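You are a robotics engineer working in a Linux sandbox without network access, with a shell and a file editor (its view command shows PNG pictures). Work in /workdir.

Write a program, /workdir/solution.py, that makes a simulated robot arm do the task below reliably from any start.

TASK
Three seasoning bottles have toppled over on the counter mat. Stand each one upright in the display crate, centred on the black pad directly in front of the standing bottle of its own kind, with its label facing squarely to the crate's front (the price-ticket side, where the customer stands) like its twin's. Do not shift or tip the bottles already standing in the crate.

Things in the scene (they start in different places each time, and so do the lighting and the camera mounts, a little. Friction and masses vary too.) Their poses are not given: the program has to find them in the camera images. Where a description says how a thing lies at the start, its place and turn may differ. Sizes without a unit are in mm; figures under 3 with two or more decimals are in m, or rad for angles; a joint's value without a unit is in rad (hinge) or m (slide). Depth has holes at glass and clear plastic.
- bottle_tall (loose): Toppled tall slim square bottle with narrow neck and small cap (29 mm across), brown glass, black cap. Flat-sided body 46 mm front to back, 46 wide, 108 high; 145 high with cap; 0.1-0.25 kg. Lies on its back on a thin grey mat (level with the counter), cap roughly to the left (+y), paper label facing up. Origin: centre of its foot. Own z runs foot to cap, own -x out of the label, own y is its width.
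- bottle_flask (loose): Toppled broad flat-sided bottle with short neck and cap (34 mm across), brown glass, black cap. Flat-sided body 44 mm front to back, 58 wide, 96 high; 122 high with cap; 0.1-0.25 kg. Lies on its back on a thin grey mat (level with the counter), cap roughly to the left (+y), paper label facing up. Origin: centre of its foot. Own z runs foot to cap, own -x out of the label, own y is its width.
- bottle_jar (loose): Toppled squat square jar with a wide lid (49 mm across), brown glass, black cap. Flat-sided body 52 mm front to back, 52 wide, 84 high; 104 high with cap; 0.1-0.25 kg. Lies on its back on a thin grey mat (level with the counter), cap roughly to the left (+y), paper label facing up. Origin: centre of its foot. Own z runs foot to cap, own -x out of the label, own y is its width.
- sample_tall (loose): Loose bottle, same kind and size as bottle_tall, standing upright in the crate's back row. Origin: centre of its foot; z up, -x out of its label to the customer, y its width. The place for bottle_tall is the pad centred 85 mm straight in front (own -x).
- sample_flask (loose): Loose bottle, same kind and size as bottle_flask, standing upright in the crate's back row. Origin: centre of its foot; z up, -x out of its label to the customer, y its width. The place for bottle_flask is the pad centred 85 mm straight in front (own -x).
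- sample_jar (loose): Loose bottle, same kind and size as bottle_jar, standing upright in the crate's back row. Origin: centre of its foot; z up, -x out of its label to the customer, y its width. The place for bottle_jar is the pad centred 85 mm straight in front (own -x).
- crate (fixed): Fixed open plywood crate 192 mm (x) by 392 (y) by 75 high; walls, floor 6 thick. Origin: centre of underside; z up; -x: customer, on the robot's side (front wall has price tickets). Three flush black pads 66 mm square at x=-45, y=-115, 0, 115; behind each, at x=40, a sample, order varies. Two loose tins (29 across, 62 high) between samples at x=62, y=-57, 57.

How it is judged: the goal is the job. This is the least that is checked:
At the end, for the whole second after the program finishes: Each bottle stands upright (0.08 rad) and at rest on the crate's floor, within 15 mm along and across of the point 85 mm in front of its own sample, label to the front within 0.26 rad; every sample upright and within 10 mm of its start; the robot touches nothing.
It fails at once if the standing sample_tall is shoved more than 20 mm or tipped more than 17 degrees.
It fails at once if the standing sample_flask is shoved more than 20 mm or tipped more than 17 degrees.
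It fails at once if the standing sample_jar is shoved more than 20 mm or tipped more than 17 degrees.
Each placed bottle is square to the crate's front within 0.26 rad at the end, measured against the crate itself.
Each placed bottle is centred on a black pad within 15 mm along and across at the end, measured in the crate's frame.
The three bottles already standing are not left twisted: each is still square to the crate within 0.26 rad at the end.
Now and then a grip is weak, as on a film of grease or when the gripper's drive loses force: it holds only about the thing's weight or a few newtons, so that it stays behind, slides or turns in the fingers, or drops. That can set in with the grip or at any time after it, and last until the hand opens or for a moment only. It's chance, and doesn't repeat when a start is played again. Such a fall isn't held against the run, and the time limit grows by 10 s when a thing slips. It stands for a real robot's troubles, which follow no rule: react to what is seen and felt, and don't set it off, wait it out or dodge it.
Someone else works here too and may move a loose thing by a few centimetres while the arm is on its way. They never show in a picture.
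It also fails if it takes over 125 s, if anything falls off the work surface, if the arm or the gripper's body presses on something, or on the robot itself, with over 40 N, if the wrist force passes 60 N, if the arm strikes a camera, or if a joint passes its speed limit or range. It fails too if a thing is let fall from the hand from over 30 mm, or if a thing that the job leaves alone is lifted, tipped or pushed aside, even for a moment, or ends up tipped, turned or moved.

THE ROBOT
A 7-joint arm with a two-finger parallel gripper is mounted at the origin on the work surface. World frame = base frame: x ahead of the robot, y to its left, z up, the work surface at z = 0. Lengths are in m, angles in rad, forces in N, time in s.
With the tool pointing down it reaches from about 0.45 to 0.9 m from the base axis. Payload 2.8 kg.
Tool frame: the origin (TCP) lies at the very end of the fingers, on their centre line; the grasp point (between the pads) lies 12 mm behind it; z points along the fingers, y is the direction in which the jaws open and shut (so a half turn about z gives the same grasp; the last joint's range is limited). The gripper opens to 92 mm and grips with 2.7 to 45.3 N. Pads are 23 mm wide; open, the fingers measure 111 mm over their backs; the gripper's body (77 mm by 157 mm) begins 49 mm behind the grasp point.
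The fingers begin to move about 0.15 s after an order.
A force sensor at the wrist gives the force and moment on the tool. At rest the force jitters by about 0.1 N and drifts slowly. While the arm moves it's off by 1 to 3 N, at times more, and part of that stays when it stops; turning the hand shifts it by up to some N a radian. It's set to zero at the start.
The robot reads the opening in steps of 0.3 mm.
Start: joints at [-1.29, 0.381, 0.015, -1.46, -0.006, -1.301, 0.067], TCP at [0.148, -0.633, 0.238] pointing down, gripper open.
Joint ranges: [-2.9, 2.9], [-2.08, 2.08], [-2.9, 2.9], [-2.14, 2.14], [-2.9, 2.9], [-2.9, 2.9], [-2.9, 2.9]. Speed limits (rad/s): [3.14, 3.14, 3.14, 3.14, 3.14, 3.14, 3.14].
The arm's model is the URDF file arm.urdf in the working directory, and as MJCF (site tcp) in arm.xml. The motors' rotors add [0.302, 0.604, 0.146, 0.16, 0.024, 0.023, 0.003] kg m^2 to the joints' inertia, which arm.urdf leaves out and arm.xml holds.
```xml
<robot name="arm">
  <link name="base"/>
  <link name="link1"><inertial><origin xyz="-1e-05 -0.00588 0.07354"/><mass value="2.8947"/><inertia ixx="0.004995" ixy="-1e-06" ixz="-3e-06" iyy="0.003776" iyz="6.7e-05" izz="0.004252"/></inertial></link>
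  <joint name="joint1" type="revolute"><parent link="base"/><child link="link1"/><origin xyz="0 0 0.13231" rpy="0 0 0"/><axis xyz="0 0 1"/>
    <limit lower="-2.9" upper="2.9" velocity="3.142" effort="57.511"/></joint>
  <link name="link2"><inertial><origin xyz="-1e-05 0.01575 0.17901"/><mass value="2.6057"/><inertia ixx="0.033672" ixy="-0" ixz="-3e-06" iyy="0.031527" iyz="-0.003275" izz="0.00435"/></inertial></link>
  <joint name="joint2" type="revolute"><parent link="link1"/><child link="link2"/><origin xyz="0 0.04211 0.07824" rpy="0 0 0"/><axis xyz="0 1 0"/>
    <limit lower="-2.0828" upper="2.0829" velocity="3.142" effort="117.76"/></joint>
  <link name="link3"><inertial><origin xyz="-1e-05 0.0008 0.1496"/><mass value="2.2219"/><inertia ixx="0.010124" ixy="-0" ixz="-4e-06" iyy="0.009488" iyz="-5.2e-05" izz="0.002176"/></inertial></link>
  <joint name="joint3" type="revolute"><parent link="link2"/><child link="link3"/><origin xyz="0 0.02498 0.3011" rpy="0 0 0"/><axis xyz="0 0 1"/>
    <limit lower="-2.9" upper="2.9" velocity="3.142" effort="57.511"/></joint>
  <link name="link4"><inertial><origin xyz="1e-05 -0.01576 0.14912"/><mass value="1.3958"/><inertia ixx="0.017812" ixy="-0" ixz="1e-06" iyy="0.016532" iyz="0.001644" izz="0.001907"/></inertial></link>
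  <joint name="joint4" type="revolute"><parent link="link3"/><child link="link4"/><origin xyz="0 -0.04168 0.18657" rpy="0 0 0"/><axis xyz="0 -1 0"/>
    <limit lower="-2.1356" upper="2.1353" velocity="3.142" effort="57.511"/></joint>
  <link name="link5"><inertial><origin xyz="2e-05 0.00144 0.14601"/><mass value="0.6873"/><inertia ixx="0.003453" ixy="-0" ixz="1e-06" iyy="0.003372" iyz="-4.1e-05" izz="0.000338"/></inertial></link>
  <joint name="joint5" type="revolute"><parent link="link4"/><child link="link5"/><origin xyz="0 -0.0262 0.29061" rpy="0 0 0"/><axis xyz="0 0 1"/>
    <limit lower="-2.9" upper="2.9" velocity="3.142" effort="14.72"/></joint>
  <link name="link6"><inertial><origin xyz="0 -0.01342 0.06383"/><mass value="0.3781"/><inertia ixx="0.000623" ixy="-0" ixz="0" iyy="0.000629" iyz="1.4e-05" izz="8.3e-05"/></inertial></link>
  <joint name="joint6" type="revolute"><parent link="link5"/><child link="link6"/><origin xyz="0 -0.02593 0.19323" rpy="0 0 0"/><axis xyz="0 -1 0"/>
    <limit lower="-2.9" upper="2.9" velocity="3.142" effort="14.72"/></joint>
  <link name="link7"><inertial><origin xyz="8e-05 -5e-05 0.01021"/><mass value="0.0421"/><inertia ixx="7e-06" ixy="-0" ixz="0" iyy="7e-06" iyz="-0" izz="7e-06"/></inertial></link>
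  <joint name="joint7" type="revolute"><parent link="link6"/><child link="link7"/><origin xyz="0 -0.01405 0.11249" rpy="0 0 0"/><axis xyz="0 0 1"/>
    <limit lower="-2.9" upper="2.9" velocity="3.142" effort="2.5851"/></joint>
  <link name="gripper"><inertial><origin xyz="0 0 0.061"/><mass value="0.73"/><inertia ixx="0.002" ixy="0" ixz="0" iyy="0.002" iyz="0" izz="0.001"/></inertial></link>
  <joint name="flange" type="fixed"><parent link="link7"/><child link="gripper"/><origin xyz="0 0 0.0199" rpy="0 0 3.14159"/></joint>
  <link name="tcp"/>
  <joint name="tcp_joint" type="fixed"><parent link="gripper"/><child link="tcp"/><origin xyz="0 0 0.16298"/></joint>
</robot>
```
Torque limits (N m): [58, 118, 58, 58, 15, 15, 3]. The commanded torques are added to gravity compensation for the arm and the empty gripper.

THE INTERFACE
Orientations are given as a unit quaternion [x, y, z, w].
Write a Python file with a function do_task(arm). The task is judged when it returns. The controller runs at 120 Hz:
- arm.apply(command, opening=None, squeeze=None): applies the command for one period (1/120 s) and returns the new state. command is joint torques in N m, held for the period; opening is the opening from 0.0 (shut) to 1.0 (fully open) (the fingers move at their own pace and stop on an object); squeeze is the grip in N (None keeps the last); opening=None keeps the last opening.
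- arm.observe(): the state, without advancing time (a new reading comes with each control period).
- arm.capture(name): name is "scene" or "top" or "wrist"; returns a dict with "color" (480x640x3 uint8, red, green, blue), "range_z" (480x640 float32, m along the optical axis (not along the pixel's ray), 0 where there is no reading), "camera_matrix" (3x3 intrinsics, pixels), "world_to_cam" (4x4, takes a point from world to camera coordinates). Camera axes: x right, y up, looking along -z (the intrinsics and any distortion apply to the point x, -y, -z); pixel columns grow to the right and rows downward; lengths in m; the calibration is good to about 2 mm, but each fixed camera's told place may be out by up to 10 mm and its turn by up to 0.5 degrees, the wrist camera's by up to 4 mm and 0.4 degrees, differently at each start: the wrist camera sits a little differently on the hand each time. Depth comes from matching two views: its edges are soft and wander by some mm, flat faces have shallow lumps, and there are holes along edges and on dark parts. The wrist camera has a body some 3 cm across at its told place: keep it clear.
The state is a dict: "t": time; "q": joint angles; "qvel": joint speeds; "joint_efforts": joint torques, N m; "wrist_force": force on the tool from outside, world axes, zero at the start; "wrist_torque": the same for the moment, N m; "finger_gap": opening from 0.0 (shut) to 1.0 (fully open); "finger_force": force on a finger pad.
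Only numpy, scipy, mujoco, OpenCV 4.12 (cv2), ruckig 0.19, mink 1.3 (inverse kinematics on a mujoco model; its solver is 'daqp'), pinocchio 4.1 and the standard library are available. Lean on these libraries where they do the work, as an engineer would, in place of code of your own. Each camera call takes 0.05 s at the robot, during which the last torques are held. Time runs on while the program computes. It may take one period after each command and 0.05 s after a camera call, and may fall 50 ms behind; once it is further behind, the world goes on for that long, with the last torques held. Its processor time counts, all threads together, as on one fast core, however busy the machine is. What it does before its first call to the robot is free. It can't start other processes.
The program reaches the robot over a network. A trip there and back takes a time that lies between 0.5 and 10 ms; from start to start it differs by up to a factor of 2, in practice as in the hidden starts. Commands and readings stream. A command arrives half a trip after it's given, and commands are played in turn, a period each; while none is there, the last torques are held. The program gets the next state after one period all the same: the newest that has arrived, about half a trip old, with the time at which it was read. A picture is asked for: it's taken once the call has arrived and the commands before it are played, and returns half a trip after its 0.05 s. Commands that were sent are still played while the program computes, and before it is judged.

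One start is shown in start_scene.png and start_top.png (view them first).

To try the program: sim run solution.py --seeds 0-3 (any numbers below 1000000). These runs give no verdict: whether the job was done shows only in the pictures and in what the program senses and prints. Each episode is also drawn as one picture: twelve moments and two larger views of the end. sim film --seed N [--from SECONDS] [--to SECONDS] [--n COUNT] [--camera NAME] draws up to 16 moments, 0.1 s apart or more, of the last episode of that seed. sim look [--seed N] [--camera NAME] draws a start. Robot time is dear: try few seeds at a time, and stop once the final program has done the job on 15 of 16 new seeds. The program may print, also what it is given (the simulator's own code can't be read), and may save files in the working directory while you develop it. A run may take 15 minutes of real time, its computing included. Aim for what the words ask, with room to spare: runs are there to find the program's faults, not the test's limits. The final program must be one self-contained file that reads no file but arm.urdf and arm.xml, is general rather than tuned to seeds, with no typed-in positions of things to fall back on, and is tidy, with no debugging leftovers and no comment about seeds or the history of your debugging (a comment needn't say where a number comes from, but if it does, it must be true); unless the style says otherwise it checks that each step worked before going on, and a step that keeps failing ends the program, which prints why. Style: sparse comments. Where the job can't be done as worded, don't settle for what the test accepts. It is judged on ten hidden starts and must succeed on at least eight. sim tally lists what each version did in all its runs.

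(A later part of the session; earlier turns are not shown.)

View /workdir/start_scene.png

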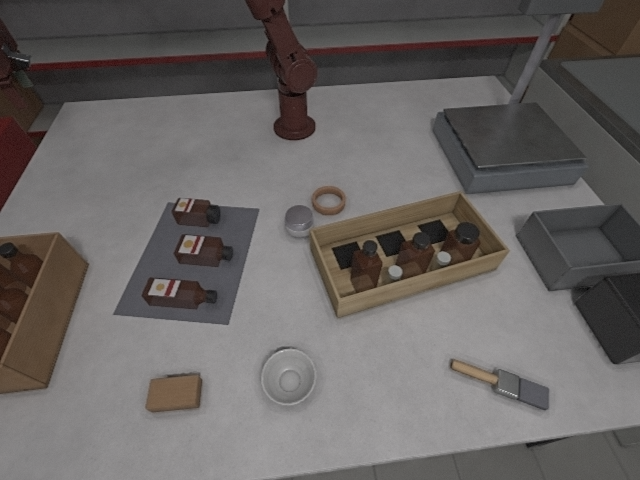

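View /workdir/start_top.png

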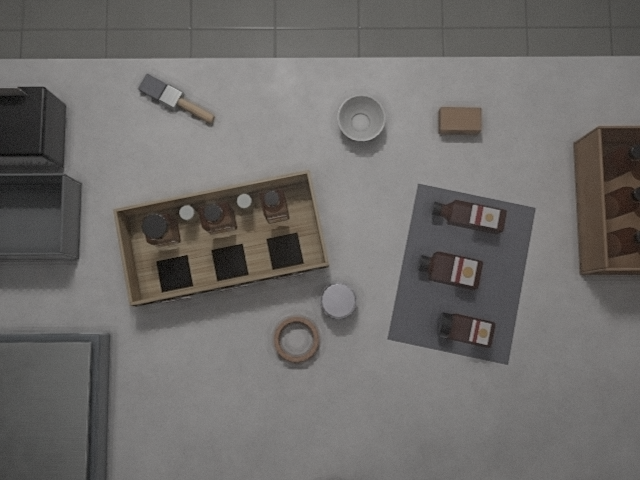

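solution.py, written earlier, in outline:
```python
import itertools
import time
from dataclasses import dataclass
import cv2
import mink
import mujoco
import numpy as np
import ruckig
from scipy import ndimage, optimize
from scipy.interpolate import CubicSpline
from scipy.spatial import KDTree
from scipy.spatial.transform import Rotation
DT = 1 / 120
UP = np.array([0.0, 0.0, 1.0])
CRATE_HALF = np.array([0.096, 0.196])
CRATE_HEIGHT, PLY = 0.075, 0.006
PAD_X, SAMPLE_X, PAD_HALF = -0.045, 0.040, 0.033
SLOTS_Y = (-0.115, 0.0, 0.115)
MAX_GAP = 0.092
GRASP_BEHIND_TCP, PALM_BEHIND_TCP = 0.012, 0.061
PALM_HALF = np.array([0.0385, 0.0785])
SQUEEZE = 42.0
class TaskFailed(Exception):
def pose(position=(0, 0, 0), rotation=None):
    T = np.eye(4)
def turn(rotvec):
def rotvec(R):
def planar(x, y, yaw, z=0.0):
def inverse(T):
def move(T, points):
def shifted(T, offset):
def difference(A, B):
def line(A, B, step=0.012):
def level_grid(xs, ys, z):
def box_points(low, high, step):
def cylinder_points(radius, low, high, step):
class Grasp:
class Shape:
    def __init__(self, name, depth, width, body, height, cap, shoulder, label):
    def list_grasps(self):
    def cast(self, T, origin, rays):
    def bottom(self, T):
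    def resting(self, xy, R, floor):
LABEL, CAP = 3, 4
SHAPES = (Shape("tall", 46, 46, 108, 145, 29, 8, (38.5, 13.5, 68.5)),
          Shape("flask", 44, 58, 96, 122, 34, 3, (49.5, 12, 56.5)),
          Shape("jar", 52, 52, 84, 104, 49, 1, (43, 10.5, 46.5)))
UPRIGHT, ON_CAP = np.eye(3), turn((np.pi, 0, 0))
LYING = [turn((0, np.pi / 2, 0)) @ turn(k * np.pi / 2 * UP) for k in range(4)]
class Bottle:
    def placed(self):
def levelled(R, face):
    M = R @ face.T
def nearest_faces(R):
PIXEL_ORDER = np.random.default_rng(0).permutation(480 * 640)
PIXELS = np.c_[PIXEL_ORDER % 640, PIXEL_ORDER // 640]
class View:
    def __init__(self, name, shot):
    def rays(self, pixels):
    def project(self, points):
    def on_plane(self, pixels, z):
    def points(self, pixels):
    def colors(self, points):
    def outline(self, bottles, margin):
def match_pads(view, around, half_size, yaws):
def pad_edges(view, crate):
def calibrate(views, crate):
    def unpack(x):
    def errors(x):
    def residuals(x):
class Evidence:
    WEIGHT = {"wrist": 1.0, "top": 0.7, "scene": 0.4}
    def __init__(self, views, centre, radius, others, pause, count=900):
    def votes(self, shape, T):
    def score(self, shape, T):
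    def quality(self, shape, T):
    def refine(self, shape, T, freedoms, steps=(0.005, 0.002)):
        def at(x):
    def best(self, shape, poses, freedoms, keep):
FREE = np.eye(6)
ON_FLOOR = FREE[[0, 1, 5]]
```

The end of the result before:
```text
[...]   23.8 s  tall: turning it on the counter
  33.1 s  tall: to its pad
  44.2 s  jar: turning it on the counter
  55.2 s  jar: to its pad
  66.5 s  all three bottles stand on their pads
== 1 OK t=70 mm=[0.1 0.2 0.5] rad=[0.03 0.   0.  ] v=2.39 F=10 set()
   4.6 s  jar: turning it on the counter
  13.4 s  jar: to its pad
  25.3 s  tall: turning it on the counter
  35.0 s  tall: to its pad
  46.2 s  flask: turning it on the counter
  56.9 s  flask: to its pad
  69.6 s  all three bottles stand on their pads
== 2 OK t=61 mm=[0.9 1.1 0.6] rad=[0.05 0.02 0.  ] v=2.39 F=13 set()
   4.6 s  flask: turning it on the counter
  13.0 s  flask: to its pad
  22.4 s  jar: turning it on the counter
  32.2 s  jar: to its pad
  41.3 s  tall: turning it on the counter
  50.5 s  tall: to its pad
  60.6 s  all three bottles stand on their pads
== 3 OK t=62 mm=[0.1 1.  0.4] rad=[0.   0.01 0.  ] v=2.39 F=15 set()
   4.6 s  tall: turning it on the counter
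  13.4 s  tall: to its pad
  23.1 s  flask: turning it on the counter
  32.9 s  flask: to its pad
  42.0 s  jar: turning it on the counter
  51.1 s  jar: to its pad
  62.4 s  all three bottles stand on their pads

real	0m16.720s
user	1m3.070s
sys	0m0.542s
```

```bash
cd /workdir; cat > dev/tail.py <<'E'


import pickle as _p
_do=do_task
def do_task(arm):
    rec={'shots':[],'log':[],'notes':[]};box={}
    oc=Task.capture
    def cap(self,names=("wrist","top","scene")):
        v=oc(self,names);box['task']=self
        rec['shots'].append((self.robot.state['t'],self.robot.state['q'],v,[(b.shape.name,b.T) for b in self.world.bottles]));return v
    Task.capture=cap
    of=Task.fit_at_rest
    def fit(self,views,b,T):
        q,T=of(self,views,b,T);rec['notes'].append((self.robot.state['t'],'rest',b.shape.name,q,T));return q,T
    Task.fit_at_rest=fit
    oh=Task.look_in_hand
    def lih(self,b,g):
        G=g.G;r=oh(self,b,g);rec['notes'].append((self.robot.state['t'],'hand',b.shape.name,box['q'],b.T,difference(inverse(G),inverse(g.G))));return r
    Task.look_in_hand=lih
    oq=Evidence.quality
    def qq(self,s,T):box['q']=oq(self,s,T);return box['q']
    Evidence.quality=qq
    os_=Robot.step
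    def st(self,*a):
        os_(self,*a);s=self.state;rec['log'].append(np.r_[s['t'],self.q,s['q'],s['qvel'],s['wrist_force'],s['wrist_torque'],s['finger_gap'],s['finger_force'],self.opening])
    Robot.step=st
    try:_do(arm)
    finally:
        w=box['task'].world
        for b in w.bottles:print(b.shape.name,'off by',np.round(difference(b.T,b.goal),4))
        rec['shots']=[(t,q,[(x.name,dict(color=x.color,range_z=x.depth.astype('f2'),focal=x.focal,centre=x.centre,told=x.told,T=x.T)) for x in v],b) for t,q,v,b in rec['shots']]
        rec['clutter']=w.clutter;rec['crate']=w.crate;rec['samples']=[(b.shape.name,b.T) for b in w.samples]
        n='data/r%d.pkl'%(w.crate[0,3]*1e5%1000);print(n);_p.dump(rec,open(n,'wb'))
E
cat solution.py dev/tail.py > dev/logged.py; sim run dev/logged.py --seeds 1-2
```

```text
seed 1: stopped at 105.95 s: the program stopped with an error, or used up its computing time (105.95 s, 0.29 s of it while the program computed)
  peaks (forces smoothed over 0.04 s; joint_speed as a share of its limit): {'wrist_N': 5.73, 'joint_speed': 0.78}
  printed:
    Traceback (most recent call last):
      File "/workdir/dev/logged.py", line 1221, in do_task
        n='data/r%d.pkl'%(w.crate[0,3]*1e5%1000);print(n);_p.dump(rec,open(n,'wb'))
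                                                          ~~~~~~~^^^^^^^^^^^^^^^^^^
    OSError: [Errno 27] File too large
       5.2 s  flask: turning it on the counter
      15.8 s  flask: to its pad
      19.8 s  flask: the scene has changed
      19.9 s  jar: turning it on the counter
      29.9 s  jar: to its pad
      41.8 s  tall: turning it on the counter
      53.0 s  tall: to its pad
      64.0 s  flask: no way to grasp it, looking again
      66.3 s  tall: to its pad
      72.1 s  tall: slipping, putting it down
      73.5 s  tall: slipping, putting it down
      76.3 s  jar: turning it on the counter
      78.7 s  jar: the scene has changed
      78.8 s  tall: to its pad
      92.7 s  jar: no way to grasp it, looking again
      94.3 s  jar: no way to grasp it, looking again
      97.0 s  jar: no way to grasp it, looking again
      99.2 s  jar: no way to grasp it, looking again
     100.8 s  jar: no way to grasp it, looking again
     103.6 s  jar: no way to grasp it, looking again
     105.8 s  giving up: could not grasp the jar bottle
    flask off by [0.7257 2.0584]
    jar off by [0.2383 0.6431]
    tall off by [0.0025 0.0379]
    data/r28.pkl
seed 2: stopped at 79.86 s: the program stopped with an error, or used up its computing time (79.86 s, 0.26 s of it while the program computed)
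  peaks (forces smoothed over 0.04 s; joint_speed as a share of its limit): {'wrist_N': 3.13, 'joint_speed': 0.76}
  printed:
    Traceback (most recent call last):
      File "/workdir/dev/logged.py", line 1221, in do_task
        n='data/r%d.pkl'%(w.crate[0,3]*1e5%1000);print(n);_p.dump(rec,open(n,'wb'))
                                                          ~~~~~~~^^^^^^^^^^^^^^^^^^
    OSError: [Errno 27] File too large
       5.2 s  flask: turning it on the counter
      15.3 s  flask: to its pad
      28.7 s  tall: turning it on the counter
      40.0 s  tall: to its pad
      51.7 s  jar: turning it on the counter
      63.1 s  jar: to its pad
      68.4 s  jar: slipping, putting it down
      69.9 s  jar: to its pad
      79.8 s  all three bottles stand on their pads
    flask off by [0.0006 0.0453]
    tall off by [0.0009 0.0024]
    jar off by [0.0015 0.0137]
    data/r200.pkl
seed 1 drawn, picture: /workdir/pics/film_5_1.png
seed 2 drawn, picture: /workdir/pics/film_5_2.png
2 run
```

View /workdir/pics/film_5_1.png

```bash
cd /workdir; ls -la data; wc -l solution.py; sim film --seed 1 --from 12 --to 30 --n 16; sim film --seed 1 --from 40 --to 80 --n 16
```

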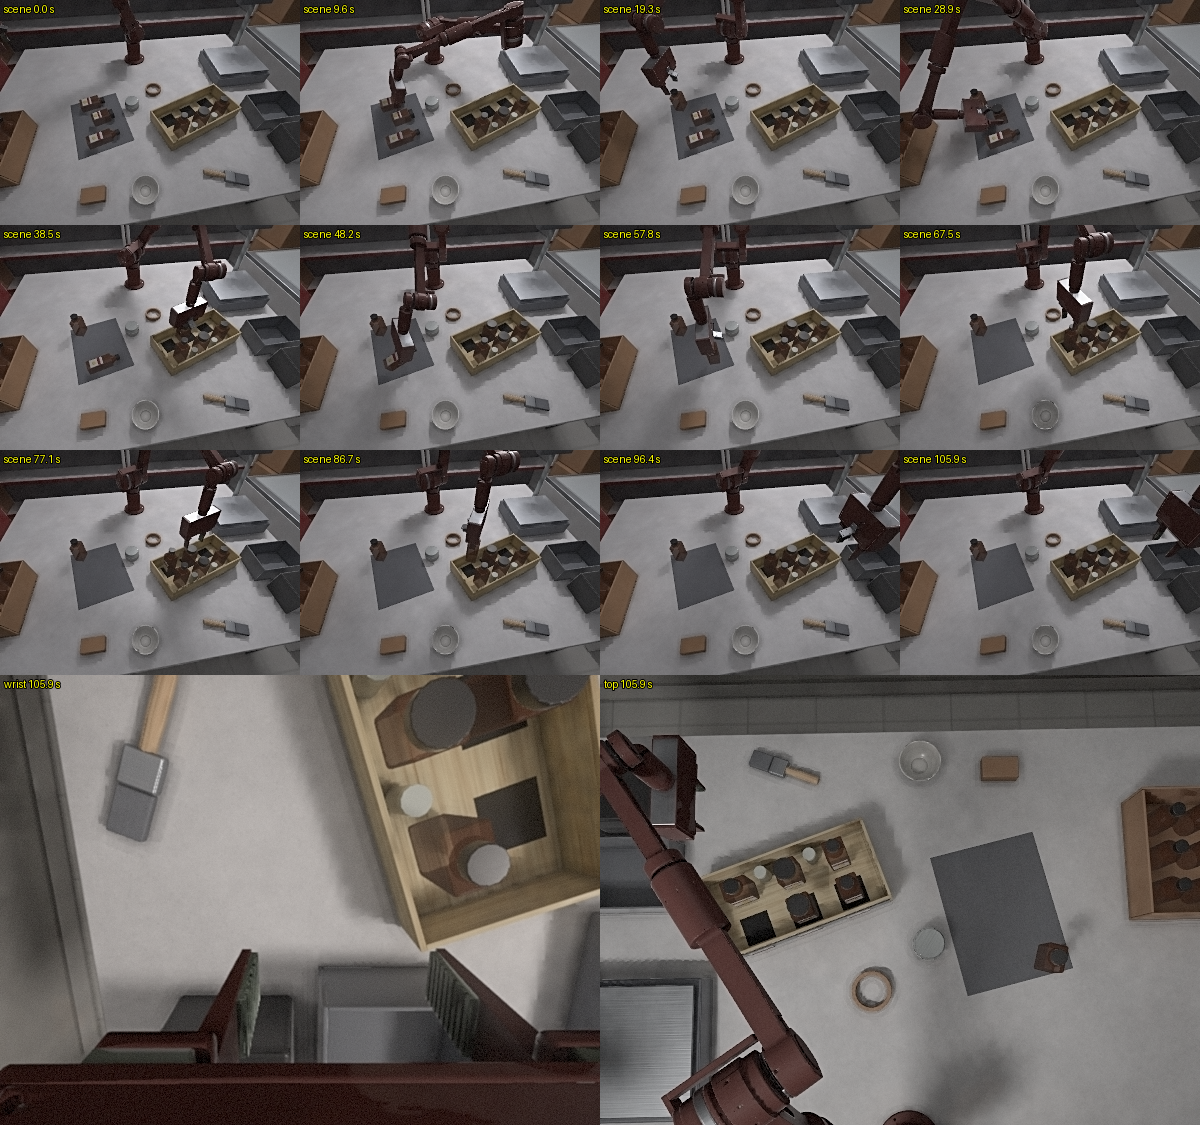

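```text
total 185104
drwxr-xr-x 2 agent agent     4096 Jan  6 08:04 .
drwxr-xr-x 5 agent agent     4096 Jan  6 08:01 ..
-rw-r--r-- 1 agent agent     1629 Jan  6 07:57 fit142.pkl
-rw-r--r-- 1 agent agent     1465 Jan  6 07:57 fit993.pkl
-rw-r--r-- 1 agent agent 24427702 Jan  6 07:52 p2_142.pkl
-rw-r--r-- 1 agent agent 24427702 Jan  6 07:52 p2_993.pkl
-rw-r--r-- 1 agent agent  6453054 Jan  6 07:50 probe.pkl
-rw-r--r-- 1 agent agent 67108864 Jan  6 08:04 r200.pkl
-rw-r--r-- 1 agent agent 67108864 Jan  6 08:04 r28.pkl
1188 solution.py
picture: /workdir/pics/part_0_1.png
picture: /workdir/pics/part_1_1.png
```

```bash
cd /workdir; cat > dev/rec.py <<'E'
import pickle,sys,numpy as np,cv2
sys.path.insert(0,'.');sys.path.insert(0,'dev')
from solution import *
import solution as S
np.set_printoptions(precision=3,suppress=True,linewidth=200)
def partial(n):
    u=pickle._Unpickler(open(n,'rb'))
    try:u.load()
    except Exception as e:pass
    return [x for x in u.memo.values() if isinstance(x,tuple) and len(x)==4 and isinstance(x[0],float) and isinstance(x[2],list)]
def mkview(n,d):
    K=np.array([[d['focal'][0],0,d['centre'][0]],[0,d['focal'][1],d['centre'][1]],[0,0,1]])
    v=View(n,dict(color=d['color'],range_z=d['range_z'].astype('f4'),camera_matrix=K,world_to_cam=np.eye(4)));v.told,v.T=d['told'],d['T'];return v
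SH={s.name:s for s in SHAPES}
def draw(v,bs,glass=True):
    im=cv2.convertScaleAbs(v.color[...,::-1],alpha=1.4);vv,u=np.mgrid[:480,:640];r=v.rays(np.c_[u.ravel(),vv.ravel()]);r/=np.linalg.norm(r,axis=1)[:,None]
    if glass:im[v.depth==0]=(255,0,0);im[v.glass]=(0,0,200)
    for b in bs:
        p=b.shape.cast(b.T,v.T[:3,3],r)[0].reshape(480,640);p=np.where((p>=0)&(p<3),0,p)
        e=(p!=np.roll(p,1,0))|(p!=np.roll(p,1,1));im[e]=(0,255,0)
    return im
if __name__=='__main__':
    sh=partial('data/r28.pkl');rows=[]
    for i,(t,q,v,b) in enumerate(sh):
        print(round(t,1),[(n,T[:3,3],T[:3,2],T[:3,0]) for n,T in b[:1]])
        if i in(5,6,7,8):rows.append(np.hstack([draw(mkview(*x),[Bottle(SH[n],T) for n,T in sh[i+1][3]]) for x in v]))
    cv2.imwrite('pics/a.png',np.vstack(rows))
E
python3 dev/rec.py
```

View /workdir/pics/a.png

```text
0.2 []
3.0 []
4.3 []
8.1 [('flask', array([ 0.398, -0.271,  0.022]), array([-0.233,  0.973,  0.   ]), array([-0.,  0., -1.]))]
9.3 [('flask', array([ 0.398, -0.271,  0.022]), array([-0.241,  0.971,  0.   ]), array([-0.,  0., -1.]))]
10.5 [('flask', array([ 0.398, -0.271,  0.022]), array([-0.223,  0.975,  0.   ]), array([-0.,  0., -1.]))]
13.2 [('flask', array([ 0.398, -0.271,  0.042]), array([-0.244,  0.97 , -0.002]), array([-0.   , -0.003, -1.   ]))]
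15.7 [('flask', array([ 0.397, -0.321,  0.049]), array([-0.004, -0.002,  1.   ]), array([0.262, 0.965, 0.003]))]
18.5 [('flask', array([ 0.397, -0.32 ,  0.048]), array([0., 0., 1.]), array([0.251, 0.968, 0.   ]))]
22.6 [('flask', array([ 0.508, -0.38 , -0.065]), array([0.064, 0.438, 0.897]), array([-0.725,  0.637, -0.259]))]
23.8 [('flask', array([ 0.508, -0.38 , -0.065]), array([0.064, 0.438, 0.897]), array([-0.725,  0.637, -0.259]))]
24.9 [('flask', array([ 0.508, -0.38 , -0.065]), array([0.064, 0.438, 0.897]), array([-0.725,  0.637, -0.259]))]
27.3 [('flask', array([ 0.508, -0.38 , -0.065]), array([0.064, 0.438, 0.897]), array([-0.725,  0.637, -0.259]))]
29.8 [('flask', array([ 0.508, -0.38 , -0.065]), array([0.064, 0.438, 0.897]), array([-0.725,  0.637, -0.259]))]
32.0 [('flask', array([ 0.508, -0.38 , -0.065]), array([0.064, 0.438, 0.897]), array([-0.725,  0.637, -0.259]))]
```

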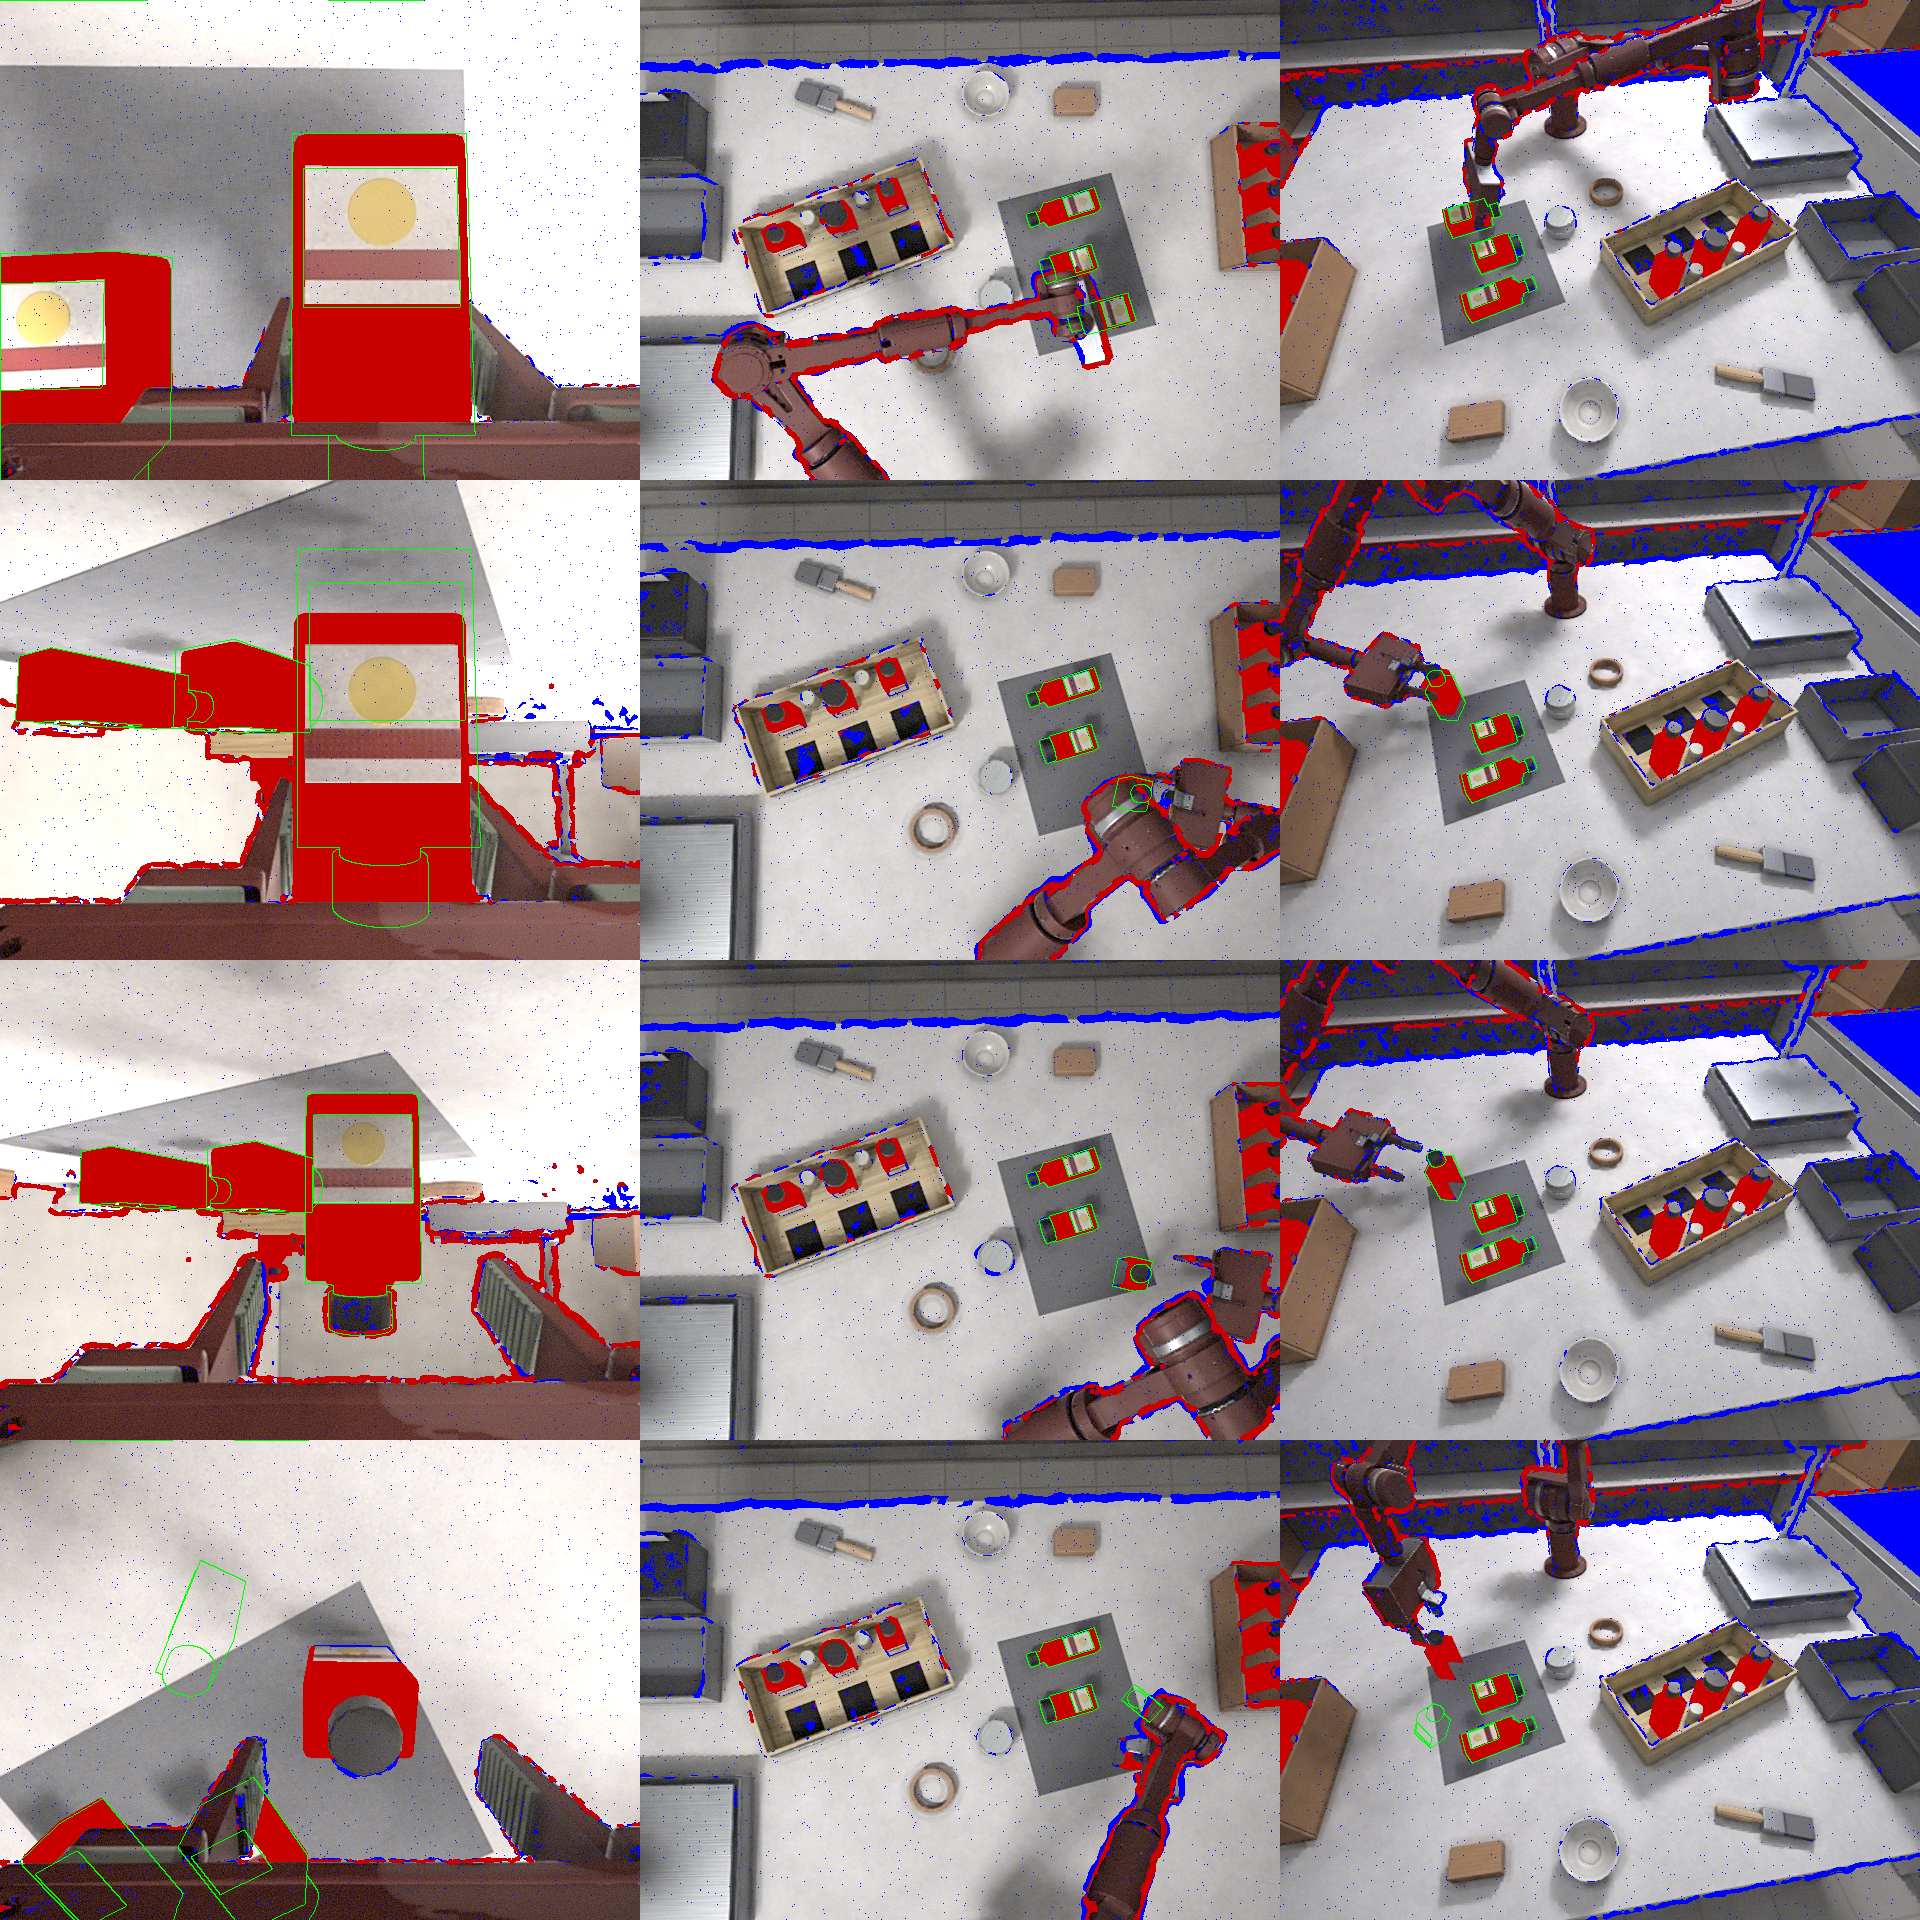

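```bash
cd /workdir; cat > dev/d1.py <<'E'
from rec import *
for f in('data/r28.pkl','data/r200.pkl'):
  sh=partial(f)
  for i in range(3,len(sh)-1):
    t,q,v,b=sh[i];V=[mkview(*x) for x in v];bs=[Bottle(SH[n],T) for n,T in b]
    for B in bs:
      o=[x for x in bs if x is not B];r=[]
      for vs in [[x] for x in V]+[V]:
        ev=Evidence(vs,B.T[:3,3],B.shape.reach+.012,o,lambda:0);r.append('%s %.2f'%(ev.votes(B.shape,B.T).round(),ev.quality(B.shape,B.T)))
      print(round(t,1),B.shape.name,*r,sep=' | ')
sh=partial('data/r28.pkl');V=[mkview(*x) for x in sh[8][2]];bs=[Bottle(SH[n],T) for n,T in sh[8][3]]
def z(v,c,s):
    a=draw(v,bs);b=cv2.convertScaleAbs(v.color[...,::-1],alpha=2);u,w=v.project(bs[0].T[:3,3]).astype(int);d=cv2.applyColorMap(np.clip((v.depth-np.median(v.depth[w-s:w+s,u-s:u+s][v.depth[w-s:w+s,u-s:u+s]>0]))*1000+128,0,255).astype('u1'),2)
    return np.hstack([cv2.resize(i[w-s:w+s,u-s:u+s],(480,480),interpolation=0) for i in(a,b,d)])
cv2.imwrite('pics/a.png',np.vstack([z(V[0],0,100),z(V[2],0,40)]))
E
python3 dev/d1.py
```

View /workdir/pics/a.png

```text
8.1 | flask | [241.  16. 151.] 0.92 | [107.   7.  50.] 0.87 | [108.   9.  86.] 0.84 | [456.  32. 287.] 0.90
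8.1 | jar | [380.  42. 268.] 0.88 | [130.   9.  88.] 0.86 | [113.  17.  91.] 0.84 | [622.  68. 447.] 0.88
8.1 | tall | [44.  2. 44.] 0.86 | [109.   4.  71.] 0.93 | [74.  6. 53.] 0.86 | [227.  11. 168.] 0.92
9.3 | flask | [266.  12. 160.] 0.94 | [91.  7. 39.] 0.76 | [71. 10. 54.] 0.79 | [428.  29. 253.] 0.88
9.3 | jar | [232.   8. 157.] 0.95 | [118.  14.  81.] 0.83 | [115.  17.  91.] 0.85 | [464.  38. 329.] 0.90
9.3 | tall | [0. 0. 0.] 0.00 | [102.   8.  68.] 0.89 | [74.  6. 53.] 0.86 | [177.  14. 121.] 0.89
10.5 | flask | [156.   0. 156.] 0.76 | [24.  8. 28.] 0.44 | [32. 45. 44.] 0.36 | [212.  52. 228.] 0.62
10.5 | jar | [321.   8. 200.] 0.97 | [109.  15.  80.] 0.80 | [113.  16.  91.] 0.85 | [543.  39. 372.] 0.91
10.5 | tall | [0. 0. 0.] 0.00 | [111.   4.  71.] 0.93 | [73.  6. 53.] 0.86 | [184.  10. 124.] 0.91
13.2 | flask | [26.  4. 26.] 0.34 | [22. 51. 37.] 0.24 | [ 18. 110.  30.] 0.11 | [ 65. 165.  93.] 0.20
13.2 | jar | [163.  15. 159.] 0.88 | [146.   8.  90.] 0.92 | [115.  16.  91.] 0.85 | [425.  39. 339.] 0.89
13.2 | tall | [204.   5. 202.] 0.92 | [105.   6.  68.] 0.91 | [74.  6. 53.] 0.86 | [383.  16. 323.] 0.92
15.7 | flask | [232.  13. 150.] 0.86 | [65. 43. 53.] 0.58 | [93. 20. 90.] 0.79 | [390.  76. 293.] 0.79
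15.7 | jar | [201.  15. 201.] 0.88 | [142.  11.  87.] 0.89 | [113.  16.  91.] 0.85 | [457.  42. 379.] 0.89
15.7 | tall | [208.   6. 213.] 0.87 | [108.   7.  72.] 0.90 | [74.  6. 53.] 0.86 | [390.  19. 338.] 0.89
18.5 | flask | [125.   9.  86.] 0.91 | [29. 22. 29.] 0.33 | [93. 20. 89.] 0.73 | [247.  51. 205.] 0.71
18.5 | jar | [68.  2. 69.] 0.80 | [142.  10.  92.] 0.90 | [113.  17.  91.] 0.84 | [323.  28. 252.] 0.87
18.5 | tall | [64.  0. 64.] 0.84 | [109.   4.  68.] 0.93 | [74.  6. 53.] 0.86 | [247.  10. 185.] 0.90
22.6 | flask | [37.  0.  0.] 0.92 | [16.  0.  0.] 0.84 | [10.  0.  0.] 0.77 | [63.  0.  0.] 0.95
22.6 | jar | [240.  21. 135.] 0.89 | [129.   7.  85.] 0.91 | [105.  14.  85.] 0.84 | [474.  42. 306.] 0.89
22.6 | tall | [238.  16. 175.] 0.90 | [107.   6.  74.] 0.89 | [75.  6. 53.] 0.86 | [419.  28. 302.] 0.90
23.8 | flask | [32.  0.  0.] 0.91 | [15.  0.  0.] 0.83 | [11.  0.  0.] 0.78 | [58.  0.  0.] 0.95
23.8 | jar | [249.  26. 164.] 0.89 | [80.  6. 40.] 0.88 | [70.  9. 51.] 0.85 | [399.  40. 255.] 0.89
23.8 | tall | [302.  13. 221.] 0.95 | [111.   3.  69.] 0.87 | [74.  6. 53.] 0.86 | [487.  22. 344.] 0.93
24.9 | flask | [31.  0.  0.] 0.91 | [16.  0.  0.] 0.85 | [10.  0.  0.] 0.77 | [58.  0.  0.] 0.95
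24.9 | jar | [149.   1. 150.] 0.74 | [34.  9. 38.] 0.66 | [43. 33. 52.] 0.46 | [225.  44. 241.] 0.67
24.9 | tall | [288.  16. 203.] 0.91 | [102.   7.  69.] 0.87 | [74.  5. 54.] 0.87 | [465.  28. 325.] 0.90
27.3 | flask | [0. 0. 0.] 0.00 | [0. 0. 0.] 0.00 | [3. 2. 7.] 0.27 | [3. 2. 7.] 0.11
27.3 | jar | [ 38. 191.  43.] 0.12 | [38. 42. 39.] 0.35 | [34. 83. 47.] 0.27 | [110. 316. 129.] 0.21
27.3 | tall | [158.   4. 152.] 0.95 | [108.   3.  66.] 0.91 | [74.  6. 53.] 0.86 | [340.  13. 272.] 0.93
29.8 | flask | [9. 0. 0.] 0.74 | [ 8.  5. 13.] 0.43 | [4. 0. 0.] 0.41 | [20.  5. 13.] 0.61
29.8 | jar | [240.  29. 155.] 0.78 | [43. 24. 22.] 0.61 | [68. 12. 50.] 0.78 | [350.  66. 227.] 0.76
29.8 | tall | [201.   6. 183.] 0.96 | [106.   4.  68.] 0.92 | [74.  6. 53.] 0.86 | [381.  16. 304.] 0.94
8.1 | flask | [232.  26. 133.] 0.82 | [118.   1.  66.] 0.89 | [91.  7. 67.] 0.85 | [441.  34. 266.] 0.85
8.1 | tall | [7. 4. 7.] 0.50 | [123.   2.  90.] 0.96 | [88.  2. 69.] 0.93 | [218.   8. 166.] 0.95
8.1 | jar | [386.  44. 269.] 0.89 | [150.  15. 110.] 0.84 | [98. 15. 76.] 0.84 | [634.  74. 455.] 0.88
9.3 | flask | [234.   8. 123.] 0.94 | [68.  7. 20.] 0.83 | [45.  5. 31.] 0.85 | [347.  20. 174.] 0.92
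9.3 | tall | [0. 0. 0.] 0.00 | [124.   2.  90.] 0.96 | [88.  3. 70.] 0.93 | [212.   5. 160.] 0.96
9.3 | jar | [223.  36. 185.] 0.85 | [146.  13. 106.] 0.89 | [96. 16. 76.] 0.83 | [465.  65. 366.] 0.87
10.5 | flask | [112.   0. 112.] 0.64 | [17.  0. 15.] 0.56 | [22. 31. 24.] 0.35 | [151.  31. 151.] 0.58
10.5 | tall | [0. 0. 0.] 0.00 | [122.   2.  91.] 0.96 | [89.  2. 70.] 0.93 | [210.   5. 161.] 0.96
10.5 | jar | [309.  31. 216.] 0.90 | [136.  12.  94.] 0.87 | [97. 15. 76.] 0.83 | [542.  58. 385.] 0.89
12.9 | flask | [22.  3. 22.] 0.27 | [ 19. 150.  43.] 0.10 | [ 16. 105.  25.] 0.10 | [ 56. 258.  90.] 0.13
12.9 | tall | [61.  4. 60.] 0.78 | [124.   2.  91.] 0.96 | [88.  2. 69.] 0.93 | [273.   8. 220.] 0.93
12.9 | jar | [273.  14. 263.] 0.88 | [151.  17. 104.] 0.87 | [97. 18. 76.] 0.82 | [520.  48. 442.] 0.87
15.2 | flask | [242.  18. 154.] 0.79 | [50. 36. 46.] 0.56 | [85. 19. 78.] 0.79 | [376.  74. 278.] 0.76
15.2 | tall | [191.  20. 188.] 0.84 | [123.   2.  90.] 0.96 | [88.  3. 70.] 0.93 | [401.  25. 348.] 0.90
15.2 | jar | [246.  22. 232.] 0.87 | [156.  14. 108.] 0.89 | [96. 16. 76.] 0.83 | [498.  51. 415.] 0.88
17.6 | flask | [128.  12.  89.] 0.88 | [31. 24. 33.] 0.37 | [85. 14. 79.] 0.80 | [244.  50. 201.] 0.74
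17.6 | tall | [286.  28. 245.] 0.89 | [123.   3.  90.] 0.95 | [88.  3. 69.] 0.93 | [497.  34. 404.] 0.92
17.6 | jar | [315.  27. 253.] 0.89 | [156.  13. 104.] 0.89 | [94. 18. 76.] 0.81 | [565.  58. 432.] 0.88
18.8 | flask | [183.  20. 145.] 0.88 | [18.  7. 24.] 0.47 | [60. 16. 58.] 0.74 | [261.  43. 228.] 0.81
18.8 | tall | [24.  8. 24.] 0.67 | [123.   1.  90.] 0.97 | [88.  2. 69.] 0.94 | [236.  12. 184.] 0.93
18.8 | jar | [223.  23. 175.] 0.86 | [156.  15. 106.] 0.83 | [98. 13. 76.] 0.85 | [478.  51. 357.] 0.86
20.1 | flask | [116.  38. 131.] 0.58 | [36.  9. 54.] 0.59 | [60. 31. 67.] 0.58 | [213.  79. 252.] 0.59
20.1 | tall | [76. 14. 76.] 0.80 | [125.   1.  90.] 0.97 | [88.  3. 70.] 0.93 | [289.  18. 236.] 0.92
20.1 | jar | [282.  38. 200.] 0.87 | [156.  14. 108.] 0.85 | [98. 15. 76.] 0.84 | [536.  66. 383.] 0.86
26.1 | flask | [0. 0. 0.] 0.00 | [ 0. 96.  0.] 0.00 | [  0. 103.   0.] 0.00 | [  0. 198.   0.] 0.00
26.1 | tall | [0. 0. 0.] 0.00 | [123.   2.  91.] 0.96 | [88.  3. 69.] 0.93 | [210.   5. 160.] 0.96
26.1 | jar | [0. 0. 0.] 0.00 | [154.  11. 104.] 0.90 | [96. 15. 76.] 0.84 | [251.  26. 180.] 0.88
28.5 | flask | [137.   5.  91.] 0.73 | [56.  5. 61.] 0.77 | [94. 30. 88.] 0.62 | [288.  40. 240.] 0.71
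28.5 | tall | [0. 0. 0.] 0.00 | [122.   2.  90.] 0.96 | [89.  2. 70.] 0.94 | [211.   4. 160.] 0.96
28.5 | jar | [0. 0. 0.] 0.00 | [157.  14. 104.] 0.89 | [97. 17. 76.] 0.82 | [254.  31. 180.] 0.87
33.1 | flask | [0. 0. 0.] 0.00 | [87.  8. 79.] 0.88 | [95. 28. 86.] 0.65 | [182.  36. 165.] 0.75
33.1 | tall | [163.   6. 101.] 0.91 | [116.   1.  86.] 0.90 | [64.  2. 49.] 0.89 | [343.  10. 236.] 0.92
33.1 | jar | [429.  45. 301.] 0.89 | [157.  12. 104.] 0.90 | [95. 13. 76.] 0.82 | [681.  70. 482.] 0.89
```

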